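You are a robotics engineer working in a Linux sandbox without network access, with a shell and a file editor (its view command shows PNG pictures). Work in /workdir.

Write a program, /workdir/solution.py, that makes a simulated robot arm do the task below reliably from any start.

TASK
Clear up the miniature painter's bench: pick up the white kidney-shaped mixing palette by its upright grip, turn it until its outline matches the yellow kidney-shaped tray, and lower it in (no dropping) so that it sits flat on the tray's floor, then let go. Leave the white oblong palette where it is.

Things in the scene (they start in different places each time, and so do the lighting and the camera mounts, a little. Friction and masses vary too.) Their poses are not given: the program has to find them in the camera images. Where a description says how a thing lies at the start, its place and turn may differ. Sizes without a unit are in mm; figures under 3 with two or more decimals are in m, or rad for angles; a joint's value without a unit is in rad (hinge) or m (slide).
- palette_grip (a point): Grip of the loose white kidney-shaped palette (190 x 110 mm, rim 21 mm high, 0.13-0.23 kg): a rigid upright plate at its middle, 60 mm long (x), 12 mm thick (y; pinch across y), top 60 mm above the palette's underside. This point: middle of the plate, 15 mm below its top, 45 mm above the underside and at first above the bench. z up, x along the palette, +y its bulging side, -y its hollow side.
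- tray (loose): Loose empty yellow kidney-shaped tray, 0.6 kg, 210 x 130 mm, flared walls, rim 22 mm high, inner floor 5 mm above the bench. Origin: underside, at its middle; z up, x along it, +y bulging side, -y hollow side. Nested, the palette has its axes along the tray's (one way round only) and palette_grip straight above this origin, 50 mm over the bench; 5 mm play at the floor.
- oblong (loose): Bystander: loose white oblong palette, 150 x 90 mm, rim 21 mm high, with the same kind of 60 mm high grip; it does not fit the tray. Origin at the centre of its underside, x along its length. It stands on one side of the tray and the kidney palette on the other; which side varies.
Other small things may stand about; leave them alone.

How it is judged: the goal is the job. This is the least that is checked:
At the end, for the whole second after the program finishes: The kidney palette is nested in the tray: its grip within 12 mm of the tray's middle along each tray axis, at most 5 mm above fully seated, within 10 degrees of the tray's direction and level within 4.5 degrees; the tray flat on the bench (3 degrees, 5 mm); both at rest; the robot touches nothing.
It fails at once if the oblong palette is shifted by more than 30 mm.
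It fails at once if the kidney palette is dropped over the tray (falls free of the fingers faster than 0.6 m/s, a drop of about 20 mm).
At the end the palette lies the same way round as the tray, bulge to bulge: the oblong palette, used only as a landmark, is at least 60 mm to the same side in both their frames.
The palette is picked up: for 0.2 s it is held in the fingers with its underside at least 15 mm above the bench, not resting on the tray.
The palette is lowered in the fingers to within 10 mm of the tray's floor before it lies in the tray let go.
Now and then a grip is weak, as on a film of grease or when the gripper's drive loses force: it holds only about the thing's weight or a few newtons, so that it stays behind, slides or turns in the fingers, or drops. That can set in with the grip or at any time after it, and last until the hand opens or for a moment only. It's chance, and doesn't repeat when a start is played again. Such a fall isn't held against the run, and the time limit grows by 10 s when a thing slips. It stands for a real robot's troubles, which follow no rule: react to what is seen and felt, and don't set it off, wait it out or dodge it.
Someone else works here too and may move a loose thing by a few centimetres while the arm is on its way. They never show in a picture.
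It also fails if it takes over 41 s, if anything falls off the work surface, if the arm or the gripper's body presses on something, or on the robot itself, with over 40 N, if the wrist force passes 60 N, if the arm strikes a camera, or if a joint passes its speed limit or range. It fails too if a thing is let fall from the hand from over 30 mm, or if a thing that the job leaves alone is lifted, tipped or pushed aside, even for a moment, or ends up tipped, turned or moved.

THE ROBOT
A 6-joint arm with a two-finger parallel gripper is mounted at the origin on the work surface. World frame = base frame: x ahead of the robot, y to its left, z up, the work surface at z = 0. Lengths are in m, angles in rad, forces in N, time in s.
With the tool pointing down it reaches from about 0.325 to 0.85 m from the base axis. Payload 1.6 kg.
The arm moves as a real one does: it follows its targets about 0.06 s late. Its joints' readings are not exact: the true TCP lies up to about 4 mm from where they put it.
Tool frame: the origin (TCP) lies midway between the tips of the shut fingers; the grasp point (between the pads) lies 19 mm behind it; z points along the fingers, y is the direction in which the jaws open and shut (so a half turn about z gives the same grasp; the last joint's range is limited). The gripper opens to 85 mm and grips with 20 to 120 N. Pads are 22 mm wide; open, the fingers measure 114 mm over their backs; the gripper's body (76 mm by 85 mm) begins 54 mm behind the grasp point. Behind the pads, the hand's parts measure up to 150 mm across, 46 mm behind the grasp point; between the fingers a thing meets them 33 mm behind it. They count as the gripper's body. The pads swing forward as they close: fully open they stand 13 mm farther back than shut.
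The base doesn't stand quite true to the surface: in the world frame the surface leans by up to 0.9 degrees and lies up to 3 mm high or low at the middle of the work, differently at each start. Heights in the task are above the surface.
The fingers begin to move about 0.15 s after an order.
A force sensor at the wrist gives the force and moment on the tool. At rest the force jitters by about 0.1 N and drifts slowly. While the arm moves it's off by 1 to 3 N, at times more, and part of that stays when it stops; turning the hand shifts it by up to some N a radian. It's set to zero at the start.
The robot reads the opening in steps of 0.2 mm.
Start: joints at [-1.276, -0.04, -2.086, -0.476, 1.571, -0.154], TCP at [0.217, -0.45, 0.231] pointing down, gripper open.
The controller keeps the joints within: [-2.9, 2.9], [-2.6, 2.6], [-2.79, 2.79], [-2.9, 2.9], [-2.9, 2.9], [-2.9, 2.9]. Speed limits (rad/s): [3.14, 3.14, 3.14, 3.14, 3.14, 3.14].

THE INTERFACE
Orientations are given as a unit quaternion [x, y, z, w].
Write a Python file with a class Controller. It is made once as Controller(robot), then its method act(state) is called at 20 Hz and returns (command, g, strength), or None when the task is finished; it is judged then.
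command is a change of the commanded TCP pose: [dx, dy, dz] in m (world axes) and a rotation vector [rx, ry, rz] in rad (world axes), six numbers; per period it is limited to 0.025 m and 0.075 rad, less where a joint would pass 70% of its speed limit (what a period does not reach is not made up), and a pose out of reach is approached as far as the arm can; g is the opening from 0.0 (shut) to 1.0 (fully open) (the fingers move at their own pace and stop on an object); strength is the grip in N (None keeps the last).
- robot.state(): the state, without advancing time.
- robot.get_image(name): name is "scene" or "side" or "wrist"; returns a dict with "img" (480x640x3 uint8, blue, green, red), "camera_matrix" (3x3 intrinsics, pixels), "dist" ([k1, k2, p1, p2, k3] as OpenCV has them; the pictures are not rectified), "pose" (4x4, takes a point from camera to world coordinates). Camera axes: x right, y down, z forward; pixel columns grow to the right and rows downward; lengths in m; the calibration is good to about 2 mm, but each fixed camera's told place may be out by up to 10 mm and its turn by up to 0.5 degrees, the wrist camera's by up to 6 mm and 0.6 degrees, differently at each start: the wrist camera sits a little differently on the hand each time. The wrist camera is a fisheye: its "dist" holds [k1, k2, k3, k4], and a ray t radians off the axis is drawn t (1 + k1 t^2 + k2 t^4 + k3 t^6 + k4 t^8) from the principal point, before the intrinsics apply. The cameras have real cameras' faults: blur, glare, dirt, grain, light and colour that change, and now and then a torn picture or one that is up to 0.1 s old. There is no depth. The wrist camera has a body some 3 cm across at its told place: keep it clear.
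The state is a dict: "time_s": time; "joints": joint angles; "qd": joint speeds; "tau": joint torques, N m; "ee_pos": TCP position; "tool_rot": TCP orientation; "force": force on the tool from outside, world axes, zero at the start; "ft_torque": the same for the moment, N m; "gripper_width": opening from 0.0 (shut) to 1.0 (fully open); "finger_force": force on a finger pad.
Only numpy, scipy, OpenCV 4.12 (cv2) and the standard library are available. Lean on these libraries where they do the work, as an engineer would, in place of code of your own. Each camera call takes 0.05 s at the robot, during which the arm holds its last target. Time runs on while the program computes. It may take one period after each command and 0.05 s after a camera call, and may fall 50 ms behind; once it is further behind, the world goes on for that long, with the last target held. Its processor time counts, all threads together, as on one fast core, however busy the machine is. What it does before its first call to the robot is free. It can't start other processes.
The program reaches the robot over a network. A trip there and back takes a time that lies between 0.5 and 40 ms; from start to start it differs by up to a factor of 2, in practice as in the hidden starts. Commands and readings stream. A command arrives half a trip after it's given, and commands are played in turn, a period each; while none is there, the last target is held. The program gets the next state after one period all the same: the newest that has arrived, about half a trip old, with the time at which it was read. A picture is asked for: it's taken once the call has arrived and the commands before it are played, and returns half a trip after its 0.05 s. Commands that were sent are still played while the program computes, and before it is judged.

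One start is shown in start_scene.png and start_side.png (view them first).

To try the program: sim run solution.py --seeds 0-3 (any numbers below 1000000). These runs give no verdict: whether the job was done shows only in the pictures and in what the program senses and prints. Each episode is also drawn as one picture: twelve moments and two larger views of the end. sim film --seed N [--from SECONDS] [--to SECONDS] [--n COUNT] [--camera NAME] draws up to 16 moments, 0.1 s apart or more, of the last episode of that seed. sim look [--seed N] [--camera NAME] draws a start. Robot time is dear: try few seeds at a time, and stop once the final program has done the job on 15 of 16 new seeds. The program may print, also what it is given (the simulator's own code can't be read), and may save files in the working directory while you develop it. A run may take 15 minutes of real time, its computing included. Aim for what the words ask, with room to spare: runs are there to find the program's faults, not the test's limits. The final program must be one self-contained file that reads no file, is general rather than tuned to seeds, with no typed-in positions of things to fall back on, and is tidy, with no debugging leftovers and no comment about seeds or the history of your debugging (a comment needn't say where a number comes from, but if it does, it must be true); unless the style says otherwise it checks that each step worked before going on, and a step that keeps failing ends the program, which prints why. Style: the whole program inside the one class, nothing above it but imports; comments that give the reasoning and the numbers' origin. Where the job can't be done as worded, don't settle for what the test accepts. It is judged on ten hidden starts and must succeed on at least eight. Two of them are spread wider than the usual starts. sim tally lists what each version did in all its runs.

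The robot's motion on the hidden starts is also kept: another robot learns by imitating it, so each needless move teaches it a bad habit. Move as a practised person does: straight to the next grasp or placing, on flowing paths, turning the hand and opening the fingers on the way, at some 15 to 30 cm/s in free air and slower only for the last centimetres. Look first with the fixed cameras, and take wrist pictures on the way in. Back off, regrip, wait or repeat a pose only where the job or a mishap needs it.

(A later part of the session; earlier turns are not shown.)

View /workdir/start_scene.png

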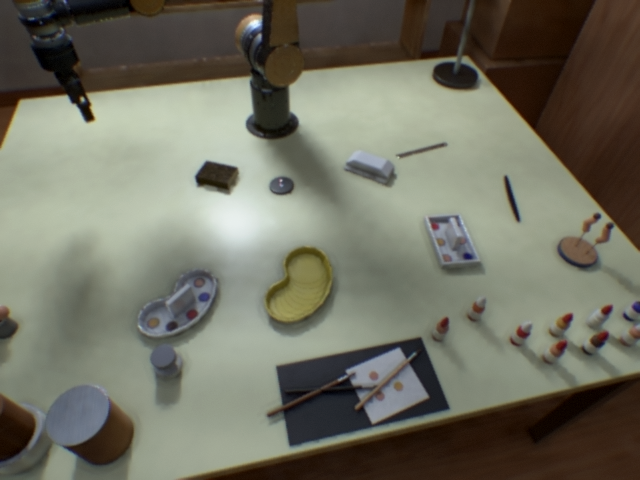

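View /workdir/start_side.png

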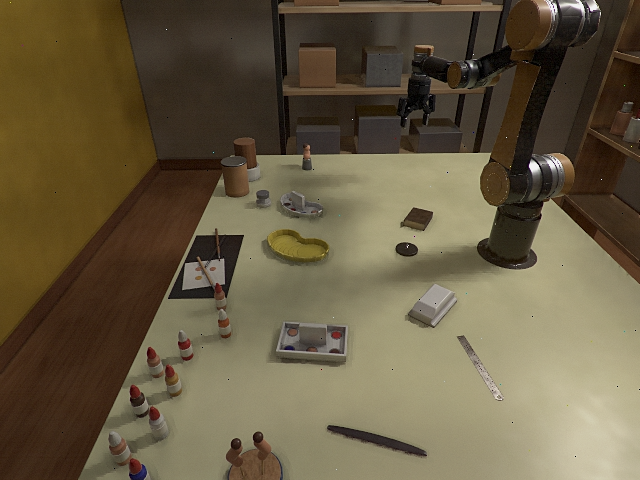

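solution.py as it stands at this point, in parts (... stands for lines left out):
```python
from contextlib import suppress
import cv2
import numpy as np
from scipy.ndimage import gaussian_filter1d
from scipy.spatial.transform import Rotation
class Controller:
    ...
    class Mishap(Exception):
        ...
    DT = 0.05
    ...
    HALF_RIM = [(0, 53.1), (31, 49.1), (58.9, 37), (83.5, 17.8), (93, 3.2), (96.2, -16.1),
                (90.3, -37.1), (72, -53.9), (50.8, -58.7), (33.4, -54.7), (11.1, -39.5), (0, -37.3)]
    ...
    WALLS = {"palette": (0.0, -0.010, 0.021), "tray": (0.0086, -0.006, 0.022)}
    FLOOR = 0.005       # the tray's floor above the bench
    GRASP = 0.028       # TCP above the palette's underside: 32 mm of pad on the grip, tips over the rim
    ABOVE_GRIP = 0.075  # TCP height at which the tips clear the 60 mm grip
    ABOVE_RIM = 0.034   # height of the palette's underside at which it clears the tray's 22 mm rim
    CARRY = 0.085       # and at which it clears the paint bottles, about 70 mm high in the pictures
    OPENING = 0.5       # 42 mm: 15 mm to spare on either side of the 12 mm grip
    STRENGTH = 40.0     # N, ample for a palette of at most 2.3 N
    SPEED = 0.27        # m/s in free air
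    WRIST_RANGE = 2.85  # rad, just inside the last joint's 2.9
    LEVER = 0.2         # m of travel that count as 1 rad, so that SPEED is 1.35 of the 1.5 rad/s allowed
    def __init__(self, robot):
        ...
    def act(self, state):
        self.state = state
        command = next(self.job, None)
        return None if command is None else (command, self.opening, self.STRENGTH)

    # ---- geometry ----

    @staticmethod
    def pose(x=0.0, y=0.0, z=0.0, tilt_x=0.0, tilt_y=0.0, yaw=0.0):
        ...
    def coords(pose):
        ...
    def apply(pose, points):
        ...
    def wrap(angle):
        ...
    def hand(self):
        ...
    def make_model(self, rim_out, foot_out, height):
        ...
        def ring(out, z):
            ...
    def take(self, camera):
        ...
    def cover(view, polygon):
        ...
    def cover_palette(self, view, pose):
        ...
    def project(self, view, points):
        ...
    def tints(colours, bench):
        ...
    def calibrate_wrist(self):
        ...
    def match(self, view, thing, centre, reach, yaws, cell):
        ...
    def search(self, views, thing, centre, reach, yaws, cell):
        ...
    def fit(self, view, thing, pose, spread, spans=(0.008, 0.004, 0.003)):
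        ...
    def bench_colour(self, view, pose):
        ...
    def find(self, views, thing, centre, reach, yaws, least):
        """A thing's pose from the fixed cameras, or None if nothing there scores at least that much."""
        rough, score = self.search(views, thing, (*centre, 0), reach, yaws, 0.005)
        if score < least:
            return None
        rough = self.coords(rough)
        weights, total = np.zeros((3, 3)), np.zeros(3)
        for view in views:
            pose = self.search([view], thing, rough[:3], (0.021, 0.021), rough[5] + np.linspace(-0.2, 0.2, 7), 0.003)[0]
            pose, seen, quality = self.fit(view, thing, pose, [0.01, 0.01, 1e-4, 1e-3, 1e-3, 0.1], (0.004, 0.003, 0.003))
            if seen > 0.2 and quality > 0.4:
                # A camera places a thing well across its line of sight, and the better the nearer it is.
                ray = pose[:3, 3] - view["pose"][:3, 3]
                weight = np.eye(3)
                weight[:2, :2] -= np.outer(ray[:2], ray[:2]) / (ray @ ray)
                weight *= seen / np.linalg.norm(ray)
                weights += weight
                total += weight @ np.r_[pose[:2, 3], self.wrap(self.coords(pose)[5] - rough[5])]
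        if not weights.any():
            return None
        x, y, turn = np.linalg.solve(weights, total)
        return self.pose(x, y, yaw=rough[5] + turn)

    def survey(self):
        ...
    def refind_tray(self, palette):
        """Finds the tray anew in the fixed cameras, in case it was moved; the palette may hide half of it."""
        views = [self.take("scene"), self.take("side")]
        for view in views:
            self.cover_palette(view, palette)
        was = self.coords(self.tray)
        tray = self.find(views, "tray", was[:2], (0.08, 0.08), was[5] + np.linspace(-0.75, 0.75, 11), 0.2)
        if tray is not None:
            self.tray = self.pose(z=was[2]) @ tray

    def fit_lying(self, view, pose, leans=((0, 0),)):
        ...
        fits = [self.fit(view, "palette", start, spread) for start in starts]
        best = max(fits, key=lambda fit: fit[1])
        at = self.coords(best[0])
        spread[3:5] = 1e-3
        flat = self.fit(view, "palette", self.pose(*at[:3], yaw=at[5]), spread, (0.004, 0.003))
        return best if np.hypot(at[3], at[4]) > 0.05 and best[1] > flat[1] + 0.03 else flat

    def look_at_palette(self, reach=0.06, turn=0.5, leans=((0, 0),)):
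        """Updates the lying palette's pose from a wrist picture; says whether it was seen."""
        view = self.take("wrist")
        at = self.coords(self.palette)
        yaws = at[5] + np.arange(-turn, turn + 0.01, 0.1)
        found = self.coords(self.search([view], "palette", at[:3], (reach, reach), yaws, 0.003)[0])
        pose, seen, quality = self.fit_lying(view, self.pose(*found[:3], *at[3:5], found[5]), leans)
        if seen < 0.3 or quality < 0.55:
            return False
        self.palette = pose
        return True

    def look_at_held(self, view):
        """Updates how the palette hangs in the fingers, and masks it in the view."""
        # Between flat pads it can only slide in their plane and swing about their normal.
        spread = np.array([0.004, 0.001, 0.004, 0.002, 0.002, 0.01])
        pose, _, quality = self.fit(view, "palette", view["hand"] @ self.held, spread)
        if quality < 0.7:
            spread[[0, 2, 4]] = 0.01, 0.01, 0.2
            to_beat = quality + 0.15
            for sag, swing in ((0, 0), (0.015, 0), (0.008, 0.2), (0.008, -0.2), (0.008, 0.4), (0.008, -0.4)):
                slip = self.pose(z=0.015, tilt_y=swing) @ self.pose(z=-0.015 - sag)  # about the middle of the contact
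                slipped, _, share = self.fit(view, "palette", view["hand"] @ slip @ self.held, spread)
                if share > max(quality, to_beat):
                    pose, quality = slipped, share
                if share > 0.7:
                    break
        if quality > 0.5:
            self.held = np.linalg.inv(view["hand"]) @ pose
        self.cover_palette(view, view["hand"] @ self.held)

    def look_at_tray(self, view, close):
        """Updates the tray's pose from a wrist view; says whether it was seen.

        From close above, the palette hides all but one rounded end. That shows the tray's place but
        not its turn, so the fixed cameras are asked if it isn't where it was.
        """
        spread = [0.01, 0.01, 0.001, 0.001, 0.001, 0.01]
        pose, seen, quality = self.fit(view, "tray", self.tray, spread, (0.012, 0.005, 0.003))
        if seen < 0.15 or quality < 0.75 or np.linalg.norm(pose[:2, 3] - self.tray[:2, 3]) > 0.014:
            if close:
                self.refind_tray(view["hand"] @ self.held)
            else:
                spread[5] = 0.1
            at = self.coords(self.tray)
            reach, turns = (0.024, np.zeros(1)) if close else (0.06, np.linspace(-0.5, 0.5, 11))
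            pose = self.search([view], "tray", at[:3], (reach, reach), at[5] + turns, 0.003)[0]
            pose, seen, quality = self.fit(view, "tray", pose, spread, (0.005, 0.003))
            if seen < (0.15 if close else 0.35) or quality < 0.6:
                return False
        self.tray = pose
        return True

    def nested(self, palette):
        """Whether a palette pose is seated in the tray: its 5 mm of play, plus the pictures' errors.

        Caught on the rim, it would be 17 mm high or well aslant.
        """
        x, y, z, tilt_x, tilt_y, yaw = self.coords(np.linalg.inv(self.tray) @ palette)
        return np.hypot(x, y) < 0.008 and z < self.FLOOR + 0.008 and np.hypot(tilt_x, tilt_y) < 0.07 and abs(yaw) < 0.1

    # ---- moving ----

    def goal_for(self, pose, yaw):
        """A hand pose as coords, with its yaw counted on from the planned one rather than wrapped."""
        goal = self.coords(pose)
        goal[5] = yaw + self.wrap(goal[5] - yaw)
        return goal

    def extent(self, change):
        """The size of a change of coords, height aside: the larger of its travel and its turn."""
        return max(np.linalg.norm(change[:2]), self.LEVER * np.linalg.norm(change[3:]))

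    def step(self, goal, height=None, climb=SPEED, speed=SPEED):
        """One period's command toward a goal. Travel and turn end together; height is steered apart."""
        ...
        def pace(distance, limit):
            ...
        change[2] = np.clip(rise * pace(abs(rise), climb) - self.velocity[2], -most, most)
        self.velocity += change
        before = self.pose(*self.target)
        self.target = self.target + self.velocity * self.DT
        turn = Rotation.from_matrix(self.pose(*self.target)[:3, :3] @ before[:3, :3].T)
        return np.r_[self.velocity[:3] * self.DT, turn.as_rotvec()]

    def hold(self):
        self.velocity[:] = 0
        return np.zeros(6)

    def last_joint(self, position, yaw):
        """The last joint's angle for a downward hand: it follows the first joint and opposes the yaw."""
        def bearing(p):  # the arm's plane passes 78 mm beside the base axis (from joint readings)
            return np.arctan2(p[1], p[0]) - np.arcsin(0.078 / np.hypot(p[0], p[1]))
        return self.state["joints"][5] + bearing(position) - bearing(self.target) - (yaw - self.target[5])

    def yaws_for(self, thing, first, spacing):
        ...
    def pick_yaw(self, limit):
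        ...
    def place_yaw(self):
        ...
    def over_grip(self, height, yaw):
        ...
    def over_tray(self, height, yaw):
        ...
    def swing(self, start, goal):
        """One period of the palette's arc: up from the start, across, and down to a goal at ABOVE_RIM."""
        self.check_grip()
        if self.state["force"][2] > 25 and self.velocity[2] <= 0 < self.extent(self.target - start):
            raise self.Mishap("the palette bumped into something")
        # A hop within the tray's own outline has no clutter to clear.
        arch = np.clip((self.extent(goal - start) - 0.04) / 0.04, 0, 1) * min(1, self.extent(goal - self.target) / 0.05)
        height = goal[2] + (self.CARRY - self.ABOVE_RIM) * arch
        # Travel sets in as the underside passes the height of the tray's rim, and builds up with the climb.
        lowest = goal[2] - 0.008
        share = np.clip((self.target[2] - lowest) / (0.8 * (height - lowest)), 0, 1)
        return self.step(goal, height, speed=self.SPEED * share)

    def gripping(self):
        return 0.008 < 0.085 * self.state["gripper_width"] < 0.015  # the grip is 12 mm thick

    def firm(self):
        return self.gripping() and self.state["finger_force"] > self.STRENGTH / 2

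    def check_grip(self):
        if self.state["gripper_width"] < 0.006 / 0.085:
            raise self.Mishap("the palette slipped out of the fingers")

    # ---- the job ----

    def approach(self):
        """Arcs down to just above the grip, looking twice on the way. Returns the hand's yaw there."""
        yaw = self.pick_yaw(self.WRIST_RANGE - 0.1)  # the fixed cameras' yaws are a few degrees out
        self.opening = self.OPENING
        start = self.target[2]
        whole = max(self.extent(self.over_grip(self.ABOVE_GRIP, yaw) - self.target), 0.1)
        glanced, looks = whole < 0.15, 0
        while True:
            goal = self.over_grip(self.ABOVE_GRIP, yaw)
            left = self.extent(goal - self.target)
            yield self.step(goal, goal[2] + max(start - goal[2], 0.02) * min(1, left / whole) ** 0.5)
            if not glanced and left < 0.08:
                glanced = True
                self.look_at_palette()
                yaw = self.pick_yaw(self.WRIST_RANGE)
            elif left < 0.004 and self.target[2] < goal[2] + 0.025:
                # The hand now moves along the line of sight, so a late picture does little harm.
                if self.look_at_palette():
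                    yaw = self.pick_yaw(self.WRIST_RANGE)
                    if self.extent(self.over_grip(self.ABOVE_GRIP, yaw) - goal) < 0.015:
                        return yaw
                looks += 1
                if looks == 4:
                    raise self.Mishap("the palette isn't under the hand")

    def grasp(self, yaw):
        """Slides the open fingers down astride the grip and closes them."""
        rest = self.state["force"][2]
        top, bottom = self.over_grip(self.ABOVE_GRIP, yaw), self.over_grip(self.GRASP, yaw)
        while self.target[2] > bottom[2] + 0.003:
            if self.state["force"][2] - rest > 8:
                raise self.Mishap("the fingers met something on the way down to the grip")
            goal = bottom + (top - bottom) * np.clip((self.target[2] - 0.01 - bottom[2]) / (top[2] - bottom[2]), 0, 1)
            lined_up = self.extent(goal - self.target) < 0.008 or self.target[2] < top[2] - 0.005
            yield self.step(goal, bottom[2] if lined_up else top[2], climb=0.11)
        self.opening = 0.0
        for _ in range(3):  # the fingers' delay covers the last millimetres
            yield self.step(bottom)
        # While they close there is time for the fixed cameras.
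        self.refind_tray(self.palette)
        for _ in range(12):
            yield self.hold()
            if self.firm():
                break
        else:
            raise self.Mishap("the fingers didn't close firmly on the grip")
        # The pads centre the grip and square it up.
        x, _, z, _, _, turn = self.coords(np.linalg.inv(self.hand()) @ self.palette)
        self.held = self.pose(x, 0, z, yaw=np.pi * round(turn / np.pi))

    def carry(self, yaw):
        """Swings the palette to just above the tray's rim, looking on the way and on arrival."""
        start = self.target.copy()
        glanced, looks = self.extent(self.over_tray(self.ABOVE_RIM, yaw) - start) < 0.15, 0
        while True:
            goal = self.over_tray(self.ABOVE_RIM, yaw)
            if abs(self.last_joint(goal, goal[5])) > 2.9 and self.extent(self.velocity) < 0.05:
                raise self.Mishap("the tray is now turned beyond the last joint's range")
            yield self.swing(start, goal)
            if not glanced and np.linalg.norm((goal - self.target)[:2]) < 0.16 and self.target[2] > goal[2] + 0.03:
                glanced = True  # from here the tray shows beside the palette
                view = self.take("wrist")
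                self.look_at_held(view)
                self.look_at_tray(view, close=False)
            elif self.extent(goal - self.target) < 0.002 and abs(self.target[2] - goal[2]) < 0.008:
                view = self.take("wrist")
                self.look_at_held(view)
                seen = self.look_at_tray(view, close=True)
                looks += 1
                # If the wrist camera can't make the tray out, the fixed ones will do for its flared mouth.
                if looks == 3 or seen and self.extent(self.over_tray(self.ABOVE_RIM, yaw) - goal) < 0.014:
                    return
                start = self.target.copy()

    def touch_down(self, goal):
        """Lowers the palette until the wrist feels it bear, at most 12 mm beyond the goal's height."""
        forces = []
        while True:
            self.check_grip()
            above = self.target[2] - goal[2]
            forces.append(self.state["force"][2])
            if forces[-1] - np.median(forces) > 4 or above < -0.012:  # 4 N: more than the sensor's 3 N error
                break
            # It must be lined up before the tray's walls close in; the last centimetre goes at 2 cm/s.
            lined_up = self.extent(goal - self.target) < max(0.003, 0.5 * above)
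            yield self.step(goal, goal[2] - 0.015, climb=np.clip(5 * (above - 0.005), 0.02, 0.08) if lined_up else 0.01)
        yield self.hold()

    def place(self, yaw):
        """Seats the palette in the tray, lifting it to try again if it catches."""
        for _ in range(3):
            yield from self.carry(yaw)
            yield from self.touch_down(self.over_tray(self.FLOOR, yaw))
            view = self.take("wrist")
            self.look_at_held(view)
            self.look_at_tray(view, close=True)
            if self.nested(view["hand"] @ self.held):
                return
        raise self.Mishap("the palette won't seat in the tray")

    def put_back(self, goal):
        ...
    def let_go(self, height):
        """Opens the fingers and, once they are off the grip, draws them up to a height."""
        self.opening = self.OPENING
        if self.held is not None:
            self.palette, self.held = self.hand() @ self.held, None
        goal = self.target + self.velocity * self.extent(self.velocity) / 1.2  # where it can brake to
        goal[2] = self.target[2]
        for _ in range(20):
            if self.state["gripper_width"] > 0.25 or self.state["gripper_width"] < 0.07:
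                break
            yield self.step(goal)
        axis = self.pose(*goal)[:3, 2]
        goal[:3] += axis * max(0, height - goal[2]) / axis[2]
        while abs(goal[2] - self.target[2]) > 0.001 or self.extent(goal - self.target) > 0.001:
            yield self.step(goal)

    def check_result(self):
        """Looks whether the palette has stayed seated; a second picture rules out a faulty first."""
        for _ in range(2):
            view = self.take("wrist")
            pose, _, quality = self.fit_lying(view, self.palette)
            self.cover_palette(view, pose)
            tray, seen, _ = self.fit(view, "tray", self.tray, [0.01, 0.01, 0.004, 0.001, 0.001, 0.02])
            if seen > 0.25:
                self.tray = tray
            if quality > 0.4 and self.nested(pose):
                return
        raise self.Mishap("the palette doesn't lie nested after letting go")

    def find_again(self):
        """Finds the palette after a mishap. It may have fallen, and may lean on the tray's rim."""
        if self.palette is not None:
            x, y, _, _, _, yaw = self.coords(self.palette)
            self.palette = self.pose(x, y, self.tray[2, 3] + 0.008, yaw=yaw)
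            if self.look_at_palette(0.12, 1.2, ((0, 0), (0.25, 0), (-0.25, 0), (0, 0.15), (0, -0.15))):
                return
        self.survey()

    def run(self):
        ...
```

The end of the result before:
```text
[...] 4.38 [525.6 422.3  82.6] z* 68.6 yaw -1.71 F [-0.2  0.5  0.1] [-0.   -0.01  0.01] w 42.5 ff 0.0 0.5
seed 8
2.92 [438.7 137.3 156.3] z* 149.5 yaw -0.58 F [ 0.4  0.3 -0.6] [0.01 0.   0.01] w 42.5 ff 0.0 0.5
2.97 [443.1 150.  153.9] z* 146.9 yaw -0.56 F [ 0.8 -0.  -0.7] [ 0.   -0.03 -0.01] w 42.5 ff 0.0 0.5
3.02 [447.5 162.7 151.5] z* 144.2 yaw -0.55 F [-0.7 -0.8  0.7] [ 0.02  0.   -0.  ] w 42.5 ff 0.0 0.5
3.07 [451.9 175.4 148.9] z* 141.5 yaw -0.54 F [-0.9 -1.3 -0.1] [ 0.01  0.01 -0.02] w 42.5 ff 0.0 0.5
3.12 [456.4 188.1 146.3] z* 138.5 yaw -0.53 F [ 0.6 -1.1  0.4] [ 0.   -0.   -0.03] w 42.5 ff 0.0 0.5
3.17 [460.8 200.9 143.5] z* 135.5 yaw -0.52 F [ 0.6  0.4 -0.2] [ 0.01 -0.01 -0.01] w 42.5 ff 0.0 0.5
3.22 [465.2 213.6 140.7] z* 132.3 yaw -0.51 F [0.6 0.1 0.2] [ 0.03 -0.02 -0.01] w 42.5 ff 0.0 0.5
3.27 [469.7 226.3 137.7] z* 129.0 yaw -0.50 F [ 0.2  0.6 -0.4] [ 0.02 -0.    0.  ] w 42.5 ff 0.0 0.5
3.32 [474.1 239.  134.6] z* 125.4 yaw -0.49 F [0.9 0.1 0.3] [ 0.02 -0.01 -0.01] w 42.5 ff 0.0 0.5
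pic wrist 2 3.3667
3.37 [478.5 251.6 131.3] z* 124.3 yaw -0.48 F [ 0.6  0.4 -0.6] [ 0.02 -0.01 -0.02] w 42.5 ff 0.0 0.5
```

```bash
cd /workdir; cat > ed.py <<'E'
s=open('solution.py').read()
def rep(a,b):
    global s
    assert s.count(a)==1,a
    s=s.replace(a,b)
def between(a,b,new):
    global s
    s=s[:s.index(a)]+new+s[s.index(b):]
def save(): open('solution.py','w').write(s)
E
python3 - <<'E'
from ed import *
rep("and the better the nearer it is.","the better the nearer and steeper it is.")
rep("weight *= seen / np.linalg.norm(ray)","weight *= seen * -ray[2] / (ray @ ray)\n                weight[2, 2] **= 2  # the yaw suffers most from a poor view")
rep('''        if tray is not None:
            self.tray = self.pose(z=was[2]) @ tray
''','''        if tray is not None and self.tray_differs(tray, 0.008, 0.05):
            self.tray = self.pose(z=was[2]) @ tray

    def tray_differs(self, pose, shift, turn):
        change = self.coords(np.linalg.inv(self.tray) @ pose)
        return np.hypot(change[0], change[1]) > shift or abs(change[5]) > turn
''')
between("    def look_at_palette","    def nested",'''    def look_at_palette(self, reach=0.06, turn=0.5, leans=((0, 0),)):
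        """Updates the lying palette's pose from a wrist picture; says whether it was seen.

        Without trial leans its tilt is kept: a picture taken at speed is skewed, which looks like a tilt.
        """
        view = self.take("wrist")
        at = self.coords(self.palette)
        yaws = at[5] + np.arange(-turn, turn + 0.01, 0.1)
        found = self.coords(self.search([view], "palette", at[:3], (reach, reach), yaws, 0.003)[0])
        pose = self.pose(*found[:3], *at[3:5], found[5])
        if leans:
            pose, seen, quality = self.fit_lying(view, pose, leans)
        else:
            pose, seen, quality = self.fit(view, "palette", pose, [0.02, 0.02, 0.01, 1e-3, 1e-3, 0.1])
        if seen < 0.3 or quality < 0.55:
            return False
        self.palette = pose
        return True

    def look_at_held(self, view):
        """Updates how the palette hangs in the fingers, and masks it in the view."""
        def fit_from(sag, swing, give):
            # Between flat pads it can only slide in their plane and swing about the middle of the contact.
            slip = self.pose(z=0.015, tilt_y=swing) @ self.pose(z=-0.015 - sag)
            return self.fit(view, "palette", view["hand"] @ slip @ self.held, [0.01, 0.001, 0.01, 0.001, give, 0.01])

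        pose, _, quality = fit_from(0, 0, 0.001)
        fits = [fit_from(0, 0, 0.2)]
        if fits[0][2] < 0.62:
            fits += [fit_from(0.018, 0, 0.2)] + [fit_from(0.008, swing, 0.2) for swing in (-0.4, -0.2, 0.2, 0.4)]
        slipped, _, better = max(fits, key=lambda fit: fit[2])
        swing = self.coords(np.linalg.inv(pose) @ slipped)[4]
        if better > quality + (0.03 if abs(swing) > 0.06 else 0.2):  # a free fit's swing is noisy by 0.04 rad
            pose, quality = slipped, better
        if quality > 0.5:
            self.held = np.linalg.inv(view["hand"]) @ pose
        self.cover_palette(view, view["hand"] @ self.held)

    def glance_at_tray(self, view):
        """Updates the tray's pose from a wrist view taken at speed, if enough of it shows."""
        at = self.coords(self.tray)
        pose = self.search([view], "tray", at[:3], (0.06, 0.06), at[5] + np.linspace(-0.5, 0.5, 11), 0.003)[0]
        pose, seen, quality = self.fit(view, "tray", pose, [0.01, 0.01, 0.001, 0.001, 0.001, 0.1], (0.005, 0.003))
        if seen < 0.35 or quality < 0.6:
            return
        if self.tray_differs(pose, 0.02, 0.12):
            self.tray = pose
        else:  # not moved: the fixed cameras' yaw is the better one
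            self.tray[:3, 3] = pose[:3, 3]

    def look_at_tray(self, view):
        """Updates the tray's pose from a wrist view close above it; says whether it was seen.

        The palette hides all but one rounded end. That shows the tray's place well but not its turn,
        so the fixed cameras are asked if it isn't where it was.
        """
        spread = [0.01, 0.01, 0.001, 0.001, 0.001, 0.02]
        pose, seen, quality = self.fit(view, "tray", self.tray, spread, (0.012, 0.005, 0.003))
        if seen < 0.15 or quality < 0.7 or self.tray_differs(pose, 0.014, 0.1):
            self.refind_tray(view["hand"] @ self.held)
            at = self.coords(self.tray)
            matched = self.search([view], "tray", at[:3], (0.018, 0.018), at[5:], 0.003)[0]
            pose, seen, quality = max((self.fit(view, "tray", start, spread) for start in (self.tray, matched)),
                                      key=lambda fit: fit[1])
            if seen < 0.15 or quality < 0.6:
                return False
        self.tray = pose
        return True

''')
rep("self.look_at_tray(view, close=False)","self.glance_at_tray(view)")
rep("seen = self.look_at_tray(view, close=True)","seen = self.look_at_tray(view)")
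rep("self.look_at_tray(view, close=True)","self.look_at_tray(view)")
rep("                self.look_at_palette()\n","                self.look_at_palette(leans=())\n")
save()
E
cat > inject.txt <<'E'

Logged=Controller
class Controller(Logged):
    done=False;cnt=0
    def act(s,st):
        r=super().act(st)
        if r is None: return r
        if s.held is not None and not s.done:
            d=np.linalg.norm(st['ee_pos'][:2]-s.tray[:2,3])
            if MODE=='drop' and d<ARG: s.done=True;s.cnt=5
            if MODE=='behind': s.done=True;s.cnt=6
            if MODE=='tray' and d<.1: s.done=True;s.tray=s.tray@s.pose(*ARG)
        if s.cnt: s.cnt-=1;return r[0],.19,r[2]
        return r
    def place_yaw(s):
        if MODE=='half' and not s.done: s.done=True;return None
        return super().place_yaw()
    ing=False
    def grasp(s,y):
        s.ing=MODE=='swing' and not s.done
        yield from super().grasp(y)
        if s.ing: s.done=True;s.held[:3,3]=0,0,-.03
        s.ing=False
    def over_grip(s,h,y):
        g=super().over_grip(h,y)
        return s.goal_for(s.pose(*g)@s.pose(z=.025,tilt_y=ARG)@s.pose(z=-.015),g[5]) if s.ing else g
E
cat > inj.sh <<'E'
(cat solution.py wrap.txt inject.txt; echo "MODE='$2';ARG=$3") > dev.py; sim run dev.py --seeds $1 > last.txt; grep -v -e printed: last.txt | sed 's/peaks.*limit)://'
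awk '/^seed [0-9]+:/{s=$2;sub(":","",s)} /key /{system("mv data/run_"$2".pkl data/seed_"s".pkl")}' last.txt
E
bash inj.sh 10 drop 0.1; bash inj.sh 11 tray "(.025,.015,0,0,0,.25)"; bash inj.sh 12 swing 0.25;  bash inj.sh 13 half 0
```

```text
seed 10: ran (11.19 s, 0.24 s of it while the program computed)
   {'wrist_N': 7.5, 'joint_speed': 0.54}
    key 973574902
    4.9 s: the palette slipped out of the fingers
    end [ 0.0637  1.4301  6.7301  0.2272 -0.3693  0.0793]
seed 10 drawn, picture: /workdir/pics/film_20_10.png
1 run
seed 11: ran (11.99 s, 0.24 s of it while the program computed)
   {'wrist_N': 6.33, 'joint_speed': 0.4}
    key 798022564
    end [-1.7871  0.7822  7.1279  0.0084  0.522   0.2503]
seed 11 drawn, picture: /workdir/pics/film_21_11.png
1 run
seed 12: ran (9.92 s, 0.26 s of it while the program computed)
   {'wrist_N': 9.84, 'joint_speed': 0.51}
    key 206961871
    end [-0.5247 -0.5719  7.2093 -0.1795 -0.0091  0.2293]
seed 12 drawn, picture: /workdir/pics/film_22_12.png
1 run
seed 13: ran (12.83 s, 0.24 s of it while the program computed)
   {'wrist_N': 11.97, 'joint_speed': 0.39}; upsets: ['palette was moved 32 mm at 1.3 s']
    key 947697620
    end [ 0.4124 -1.5866  6.6034 -0.1828 -0.4625 -0.1209]
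seed 13 drawn, picture: /workdir/pics/film_23_13.png
1 run
```

```bash
cd /workdir; python3 show.py i 10,12 3.5 20; python3 show.py f 10,11,12 | grep -v -e 'fit [0-5] ' | cut -c1-85; sim film --seed 10 --from 4.4 --to 9.5 --n 12
```

View /workdir/m.png

View /workdir/pics/film_20_10.png

```text
seed 10
seed 12
seed 10
pic scene 0 0.0
pic side 1 0.0
pic wrist 2 1.4
pic wrist 3 1.9583
pic scene 4 2.8583
pic side 5 2.8583
pic wrist 6 4.0667
 fit 6 palette [ 0.5387 -0.1942  0.0864 -0.0024 -0.0034 -1.137 ] 0.47 0.86 [-0.0005 -
 fit 6 palette [ 0.5388 -0.1946  0.0855 -0.0318 -0.0168 -1.1341] 0.46 0.84 [-0.0001 -
 fit 6 tray [ 0.6835 -0.129  -0.0032 -0.0004  0.0002 -2.1181] 0.84 0.99 [-0.0043 -0.0
pic wrist 7 5.5667
 fit 7 palette [ 0.6605 -0.1393  0.0131  0.0026  0.2634 -1.9757] 0.90 0.99 [ 0.0028 -
 fit 7 palette [ 0.6605 -0.1394  0.0131 -0.0093  0.2636 -1.9735] 0.89 0.98 [ 0.0029  
 fit 7 palette [ 0.6604 -0.1393  0.0132  0.003   0.2646 -1.9758] 0.90 0.99 [ 0.0028 -
 fit 7 palette [ 0.6647 -0.1331  0.0081 -0.0787  0.3015 -1.9075] 0.62 0.69 [-0.005  -
 fit 7 palette [ 0.6605 -0.1393  0.0132  0.0023  0.2642 -1.9758] 0.90 0.99 [ 0.004  -
 fit 7 palette [ 0.663  -0.1396  0.0067 -0.      0.0001 -1.9423] 0.54 0.59 [-0.0008  
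pic wrist 8 6.175
 fit 8 palette [ 0.66   -0.1397  0.0139 -0.0303  0.2485 -1.9733] 0.63 0.99 [-0.0021 -
 fit 8 palette [ 0.6654 -0.14    0.0239  0.      0.0001 -2.0014] 0.45 0.77 [-0.0019  
pic scene 9 6.925
pic side 10 6.925
 fit 9 tray [ 0.6834 -0.1237  0.      0.      0.     -2.1195] 0.44 0.90 [ 0.0039 -0.0
 fit 10 tray [ 0.6774 -0.1065 -0.      0.0001  0.     -2.0817] 0.60 0.93 [ 0.0186  0.
pic wrist 11 7.8833
 fit 11 palette [ 0.6799 -0.1234  0.0418 -0.0104  0.0194 -2.0877] 0.51 0.92 [ 0.0003 
 fit 11 palette [ 0.68   -0.1232  0.0423  0.0038  0.0112 -2.089 ] 0.50 0.91 [ 0.     
 fit 11 tray [ 0.6828 -0.1279 -0.0031  0.     -0.     -2.1098] 0.30 0.86 [ 0.0048  0.
pic wrist 12 8.9333
 fit 12 palette [ 0.6847 -0.1295  0.0046 -0.0077 -0.0002 -2.1108] 0.52 0.96 [ 0.0002 
 fit 12 palette [ 0.6847 -0.1295  0.0046 -0.0076 -0.0003 -2.1108] 0.52 0.96 [ 0.0002 
 fit 12 tray [ 0.6826 -0.128  -0.0033  0.     -0.     -2.1094] 0.52 0.91 [ 0.0002 -0.
pic wrist 13 9.8417
 fit 13 palette [ 0.6865 -0.1314  0.0024 -0.0258  0.0105 -2.11  ] 0.62 0.98 [ 0.0007 
 fit 13 palette [ 0.6866 -0.131   0.0026 -0.0001  0.0001 -2.1106] 0.61 0.97 [-0.0004 
 fit 13 tray [ 0.6835 -0.1287 -0.0021  0.     -0.0001 -2.1122] 0.59 0.85 [ 0.0001  0.
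seed 11
pic scene 0 0.0
pic side 1 0.0
pic wrist 2 3.5
pic wrist 3 4.1083
pic scene 4 4.9083
pic side 5 4.9083
pic wrist 6 7.0167
 fit 6 palette [ 0.5169  0.057   0.0812 -0.0063 -0.003   2.4096] 0.48 0.89 [-0.0005 -
 fit 6 palette [ 0.517   0.0568  0.0809 -0.0151 -0.0127  2.4094] 0.49 0.90 [-0.0007 -
 fit 6 tray [ 0.5865 -0.0915 -0.0037 -0.0002 -0.0002  2.6721] 0.85 0.97 [ 0.0018 -0.0
pic wrist 7 8.0167
 fit 7 palette [ 0.5576 -0.0932  0.0413 -0.0028 -0.0049  2.9076] 0.46 0.84 [ 0.0003 -
 fit 7 palette [ 0.5572 -0.0931  0.0422  0.0041  0.0244  2.9097] 0.46 0.84 [ 0.0008 -
 fit 7 tray [ 0.584  -0.0983 -0.0046 -0.      0.      2.8733] 0.16 0.35 [-0.0269 -0.0
pic scene 8 8.0167
pic side 9 8.0167
 fit 8 tray [ 0.5798 -0.0961 -0.     -0.     -0.0001  2.6957] 0.47 0.74 [ 0.0047  0.0
 fit 9 tray [ 0.5946 -0.0893 -0.      0.0001  0.0001  2.6443] 0.60 0.95 [-0.0083  0.0
 fit 7 tray [ 0.5855 -0.0893 -0.0044 -0.0001 -0.      2.6779] 0.45 0.92 [ 0.0038 -0.0
 fit 7 tray [ 0.5855 -0.0893 -0.0044 -0.0001 -0.      2.6776] 0.45 0.92 [ 0.0038  0.0
pic wrist 10 8.675
 fit 10 palette [ 0.5838 -0.0915  0.0328 -0.0023 -0.0059  2.6899] 0.52 0.96 [-0.0001 
 fit 10 palette [ 0.5833 -0.0913  0.0336  0.0162  0.0322  2.6935] 0.52 0.96 [ 0.0005 
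 fit 10 tray [ 0.585  -0.0886 -0.0042 -0.0001 -0.      2.6735] 0.30 0.93 [ 0.0008 -0.
pic wrist 11 9.6833
 fit 11 palette [ 0.5863 -0.0904  0.0032 -0.0044 -0.0082  2.6778] 0.52 0.96 [-0.0002 
 fit 11 palette [ 0.5866 -0.0906  0.0028 -0.0133 -0.0257  2.6765] 0.52 0.96 [-0.0005 
 fit 11 tray [ 0.585  -0.0882 -0.0038 -0.0001 -0.      2.6739] 0.53 0.94 [ 0.0001 -0.
pic wrist 12 10.6333
 fit 12 palette [ 0.5864 -0.091   0.0032 -0.0141 -0.0155  2.6751] 0.64 0.98 [-0.0004 
 fit 12 palette [ 0.5863 -0.0908  0.0031 -0.     -0.0001  2.6759] 0.64 0.98 [ 0.0002 
 fit 12 tray [ 0.5851 -0.0889 -0.0039 -0.0001 -0.      2.6734] 0.67 0.98 [-0.0003  0.
seed 12
pic scene 0 0.0
pic side 1 0.0
pic wrist 2 1.875
pic wrist 3 2.4333
pic scene 4 3.55
pic side 5 3.55
pic wrist 6 5.2667
 fit 6 palette [ 0.6028 -0.0964  0.0923 -0.0677  0.079   2.3996] 0.27 0.44 [-0.0108 -
 fit 6 palette [ 0.6056 -0.1005  0.086  -0.2292 -0.1009  2.402 ] 0.56 0.88 [-0.0156 -
 fit 6 tray [ 0.5821  0.0725  0.0089 -0.0001  0.      1.419 ] 0.22 0.60 [ 0.007   0.0
pic wrist 7 6.375
 fit 7 palette [ 0.5818  0.0721  0.0527 -0.0077  0.0021  1.4307] 0.61 0.95 [-0.0005 -
 fit 7 palette [ 0.5817  0.0718  0.0525 -0.0204  0.0039  1.4307] 0.61 0.94 [-0.0008 -
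 fit 7 tray [ 0.5772  0.0716  0.0077  0.     -0.      1.426 ] 0.28 0.69 [-0.003   0.0
pic scene 8 6.375
pic side 9 6.375
 fit 8 tray [ 0.584   0.0745 -0.     -0.      0.      1.4221] 0.36 0.64 [ 0.0039  0.0
 fit 9 tray [ 0.5806  0.0776  0.     -0.     -0.      1.4612] 0.57 0.97 [-0.0101 -0.0
 fit 7 tray [ 0.5772  0.0716  0.0077  0.     -0.      1.426 ] 0.29 0.71 [-0.003   0.0
 fit 7 tray [ 0.5772  0.0716  0.0077  0.     -0.      1.4261] 0.28 0.68 [ 0.0038 -0.0
pic wrist 10 7.6917
 fit 10 palette [ 0.578   0.071   0.0108 -0.0001 -0.0037  1.426 ] 0.61 0.95 [ 0.     
 fit 10 palette [ 0.5778  0.0706  0.0104 -0.018  -0.001   1.4267] 0.62 0.95 [-0.0004 
 fit 10 tray [ 0.5771  0.0716  0.0043  0.     -0.0002  1.4212] 0.62 0.93 [-0.      0.
pic wrist 11 8.5583
 fit 11 palette [ 0.5782  0.0702  0.0102 -0.0196 -0.0055  1.4296] 0.79 0.98 [-0.0007 
 fit 11 palette [ 0.5782  0.0706  0.0093 -0.0004 -0.      1.4335] 0.77 0.97 [ 0.0004 
 fit 11 tray [ 0.5775  0.0716  0.0036  0.0001 -0.0004  1.4219] 0.77 0.95 [ 0.0001 -0.
picture: /workdir/pics/part_0_10.png
```

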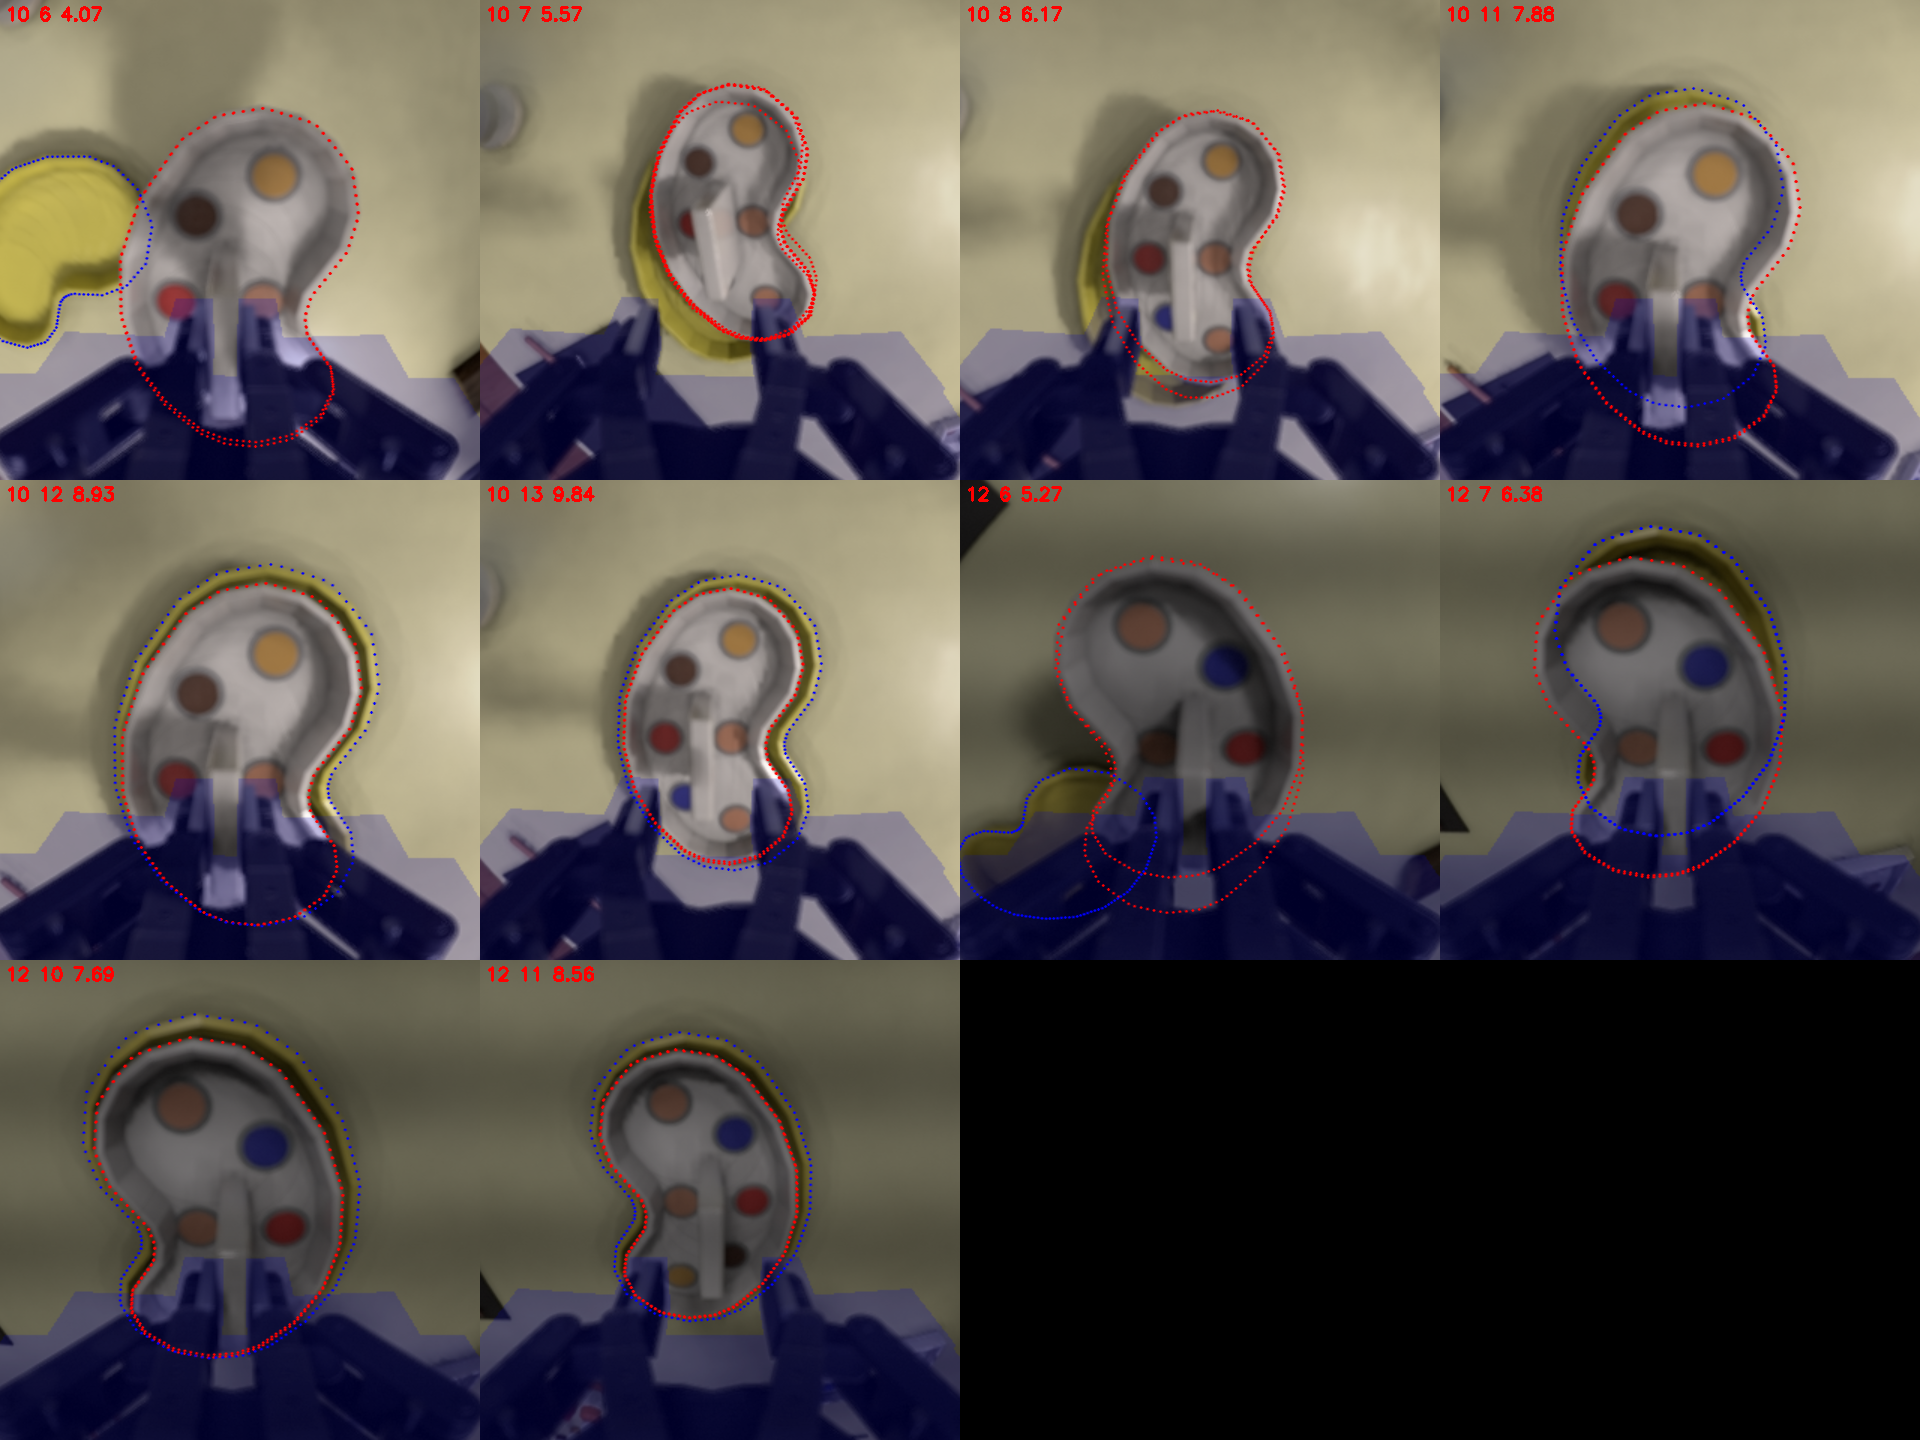

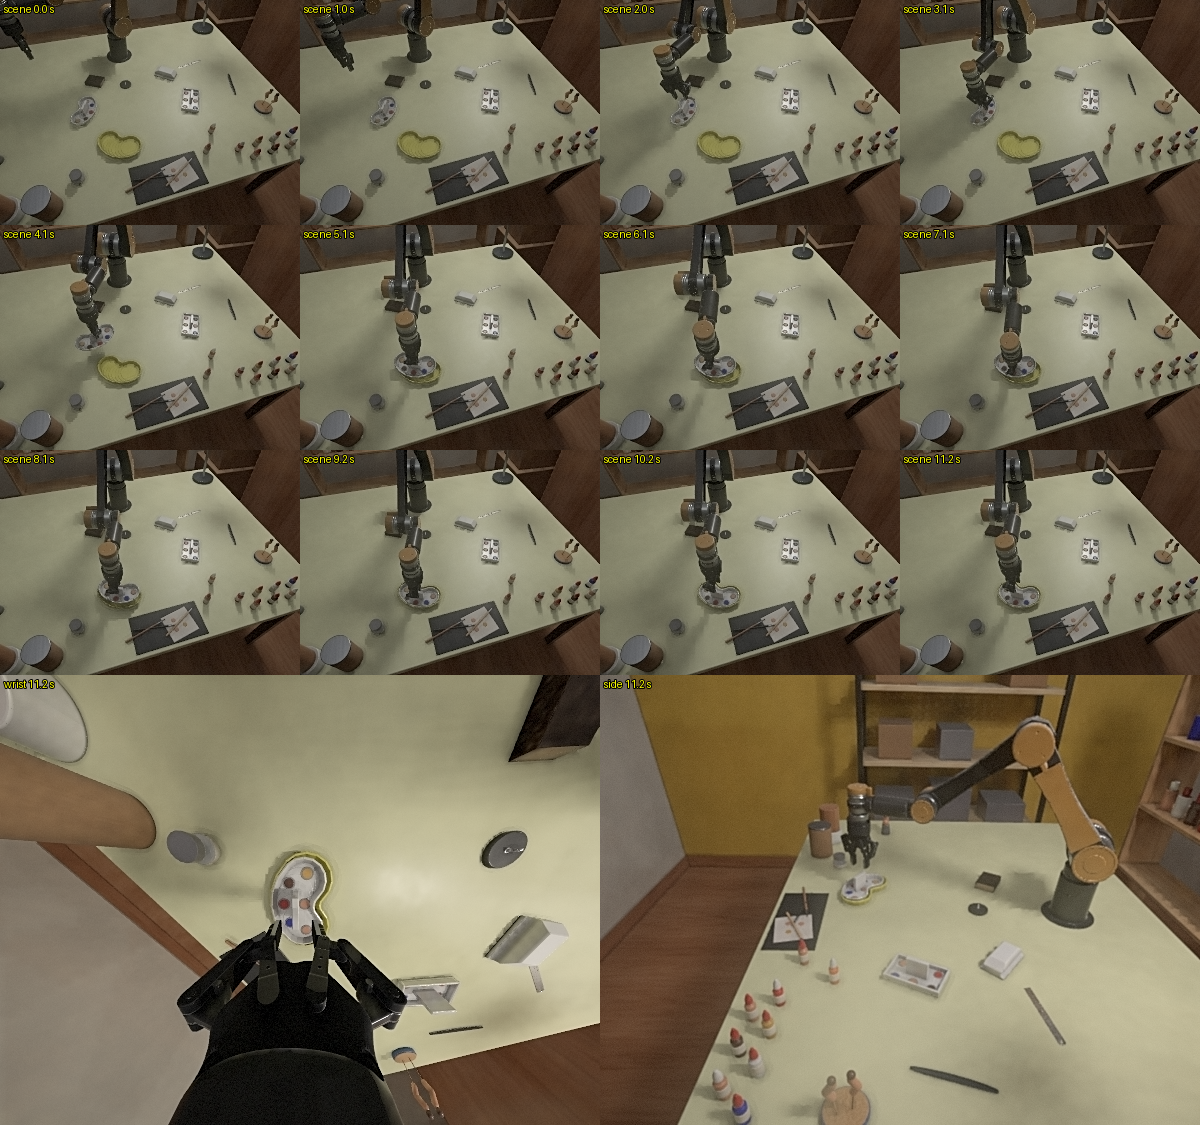

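```bash
cd /workdir; python3 - <<'E'
from ed import *
rep('''        self.state = state
''','''        self.state = state
        # What the robot cuts from a command is not made up. That shows when the arm moves slowly: it
        # then differs from the target by far more than its lag and its sag of a millimetre or two.
        shortfall = self.goal_for(self.hand(), self.target[5]) - self.target + self.LAG * self.velocity
        if self.extent(self.velocity) < 0.05 and self.extent(shortfall) > 0.012:
            self.target = self.target + shortfall * [1, 1, 0, 1, 1, 1]
''')
rep("    DT = 0.05\n","    DT = 0.05\n    LAG = 0.1  # s by which the readings trail the commands: the arm's 0.06 s and the network\n")
rep('''        return self.state["joints"][5] + bearing(position) - bearing(self.target) - (yaw - self.target[5])''',
'''        now = self.goal_for(self.hand(), self.target[5])
        return self.state["joints"][5] + bearing(position) - bearing(now) - (yaw - now[5])''')
rep('''    def hold(self):
        self.velocity[:] = 0
        return np.zeros(6)
''','''    def halt(self):
        """Stops at once. A descent faster than 2 cm/s takes back its lead, or it would press on hard."""
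        back = self.LAG * max(0.0, -self.velocity[2] - 0.02)
        self.velocity[:] = 0
        self.target[2] += back
        return np.array([0, 0, back, 0, 0, 0])
''')
rep('''                raise self.Mishap("the fingers met''','''                yield self.halt()
                raise self.Mishap("the fingers met''')
rep('''        for _ in range(12):
            yield self.hold()
            if self.firm():
                break
        else:
''','''        yield from self.wait_until(self.firm)
        if self.gripping() and not self.firm():  # on the grip, but too weak to lift with: take hold anew
            self.opening = self.OPENING
            yield from self.wait_until(self.released)
            self.opening = 0.0
            yield from self.wait_until(self.firm)
        if not self.firm():
''')
rep("        yield self.hold()\n","        yield self.halt()\n")
rep('''    def check_grip(self):
        if self.state["gripper_width"] < 0.006 / 0.085:
            raise self.Mishap("the palette slipped out of the fingers")
''','''    def released(self):
        return 0.085 * self.state["gripper_width"] > 0.021

    def empty(self):
        return 0.085 * self.state["gripper_width"] < 0.006

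    def check_grip(self):
        if self.empty():
            raise self.Mishap("the palette slipped out of the fingers")

    def wait_until(self, done):
        """Stands still until the fingers have done their move, which takes them well under 0.7 s."""
        for _ in range(14):
            yield self.halt()
            if done():
                break
''')
rep('''if self.state["gripper_width"] > 0.25 or self.state["gripper_width"] < 0.07:''','if self.released() or self.empty():')
rep(" > 2.9 and self.extent(self.velocity) < 0.05:"," > 2.92:  # 0.02 rad short still fits the tray's play")
rep('''        height = goal[2] + (self.CARRY - self.ABOVE_RIM) * arch
''','''        dip = 0.09 * np.linalg.norm((goal - self.target)[3:5])  # of a tilted palette's lower end
        height = goal[2] + dip + (self.CARRY - self.ABOVE_RIM) * arch
''')
rep("lowest = goal[2] - 0.008","lowest = goal[2] + dip - 0.008")
rep('''        if self.state["force"][2] > 25 and self.velocity[2] <= 0 < self.extent(self.target - start):''','''        if np.linalg.norm(self.state["force"]) > 25 and self.extent(self.target - start) > 0.005:''')
rep("self.look_at_palette(0.12, 1.2,","self.look_at_palette(0.12, np.pi,")
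rep('''self.nested(pose):
                return
''','''self.nested(pose):
                x, y, _, _, _, yaw = self.coords(np.linalg.inv(self.tray) @ pose)
                print(f"Nested, {1000 * np.hypot(x, y):.1f} mm and {np.degrees(abs(yaw)):.1f} degrees off the tray's axes.")
                return
''')
rep('''        rest = self.state["force"][2]
''','''        rest = self.state["force"][2]  # 8 N more is well beyond the moving sensor's error
''')
save()
E
bash inj.sh 14 behind 0; bash inj.sh 15-16 drop 0.15;  grep -n "self.log\|hold()" solution.py
```

```text
seed 14: ran (12.92 s, 0.22 s of it while the program computed)
   {'wrist_N': 6.04, 'joint_speed': 0.21}
    key 694717031
    5.3 s: the palette slipped out of the fingers
    Nested, 2.0 mm and 0.6 degrees off the tray's axes.
    end [-1.6368  1.0273  8.7583 -0.0513  0.4205 -0.317 ]
seed 14 drawn, picture: /workdir/pics/film_24_14.png
1 run
seed 15: ran (14.3 s, 0.23 s of it while the program computed)
   {'wrist_N': 9.13, 'joint_speed': 0.56}
    key 802123726
    6.2 s: the palette slipped out of the fingers
    Nested, 2.0 mm and 0.2 degrees off the tray's axes.
    end [ 0.438   1.6656  6.846   0.234   0.3566 -0.1647]
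seed 16: ran (11.51 s, 0.23 s of it while the program computed)
   {'wrist_N': 9.51, 'joint_speed': 0.44}; upsets: ['palette was moved 20 mm at 1.0 s']
    key 782484485
    4.5 s: the palette slipped out of the fingers
    Nested, 3.1 mm and 0.0 degrees off the tray's axes.
    end [-0.1002 -2.5337  6.6968 -0.2213  0.2398  0.0154]
seed 15 drawn, picture: /workdir/pics/film_26_15.png
seed 16 drawn, picture: /workdir/pics/film_26_16.png
2 run
```

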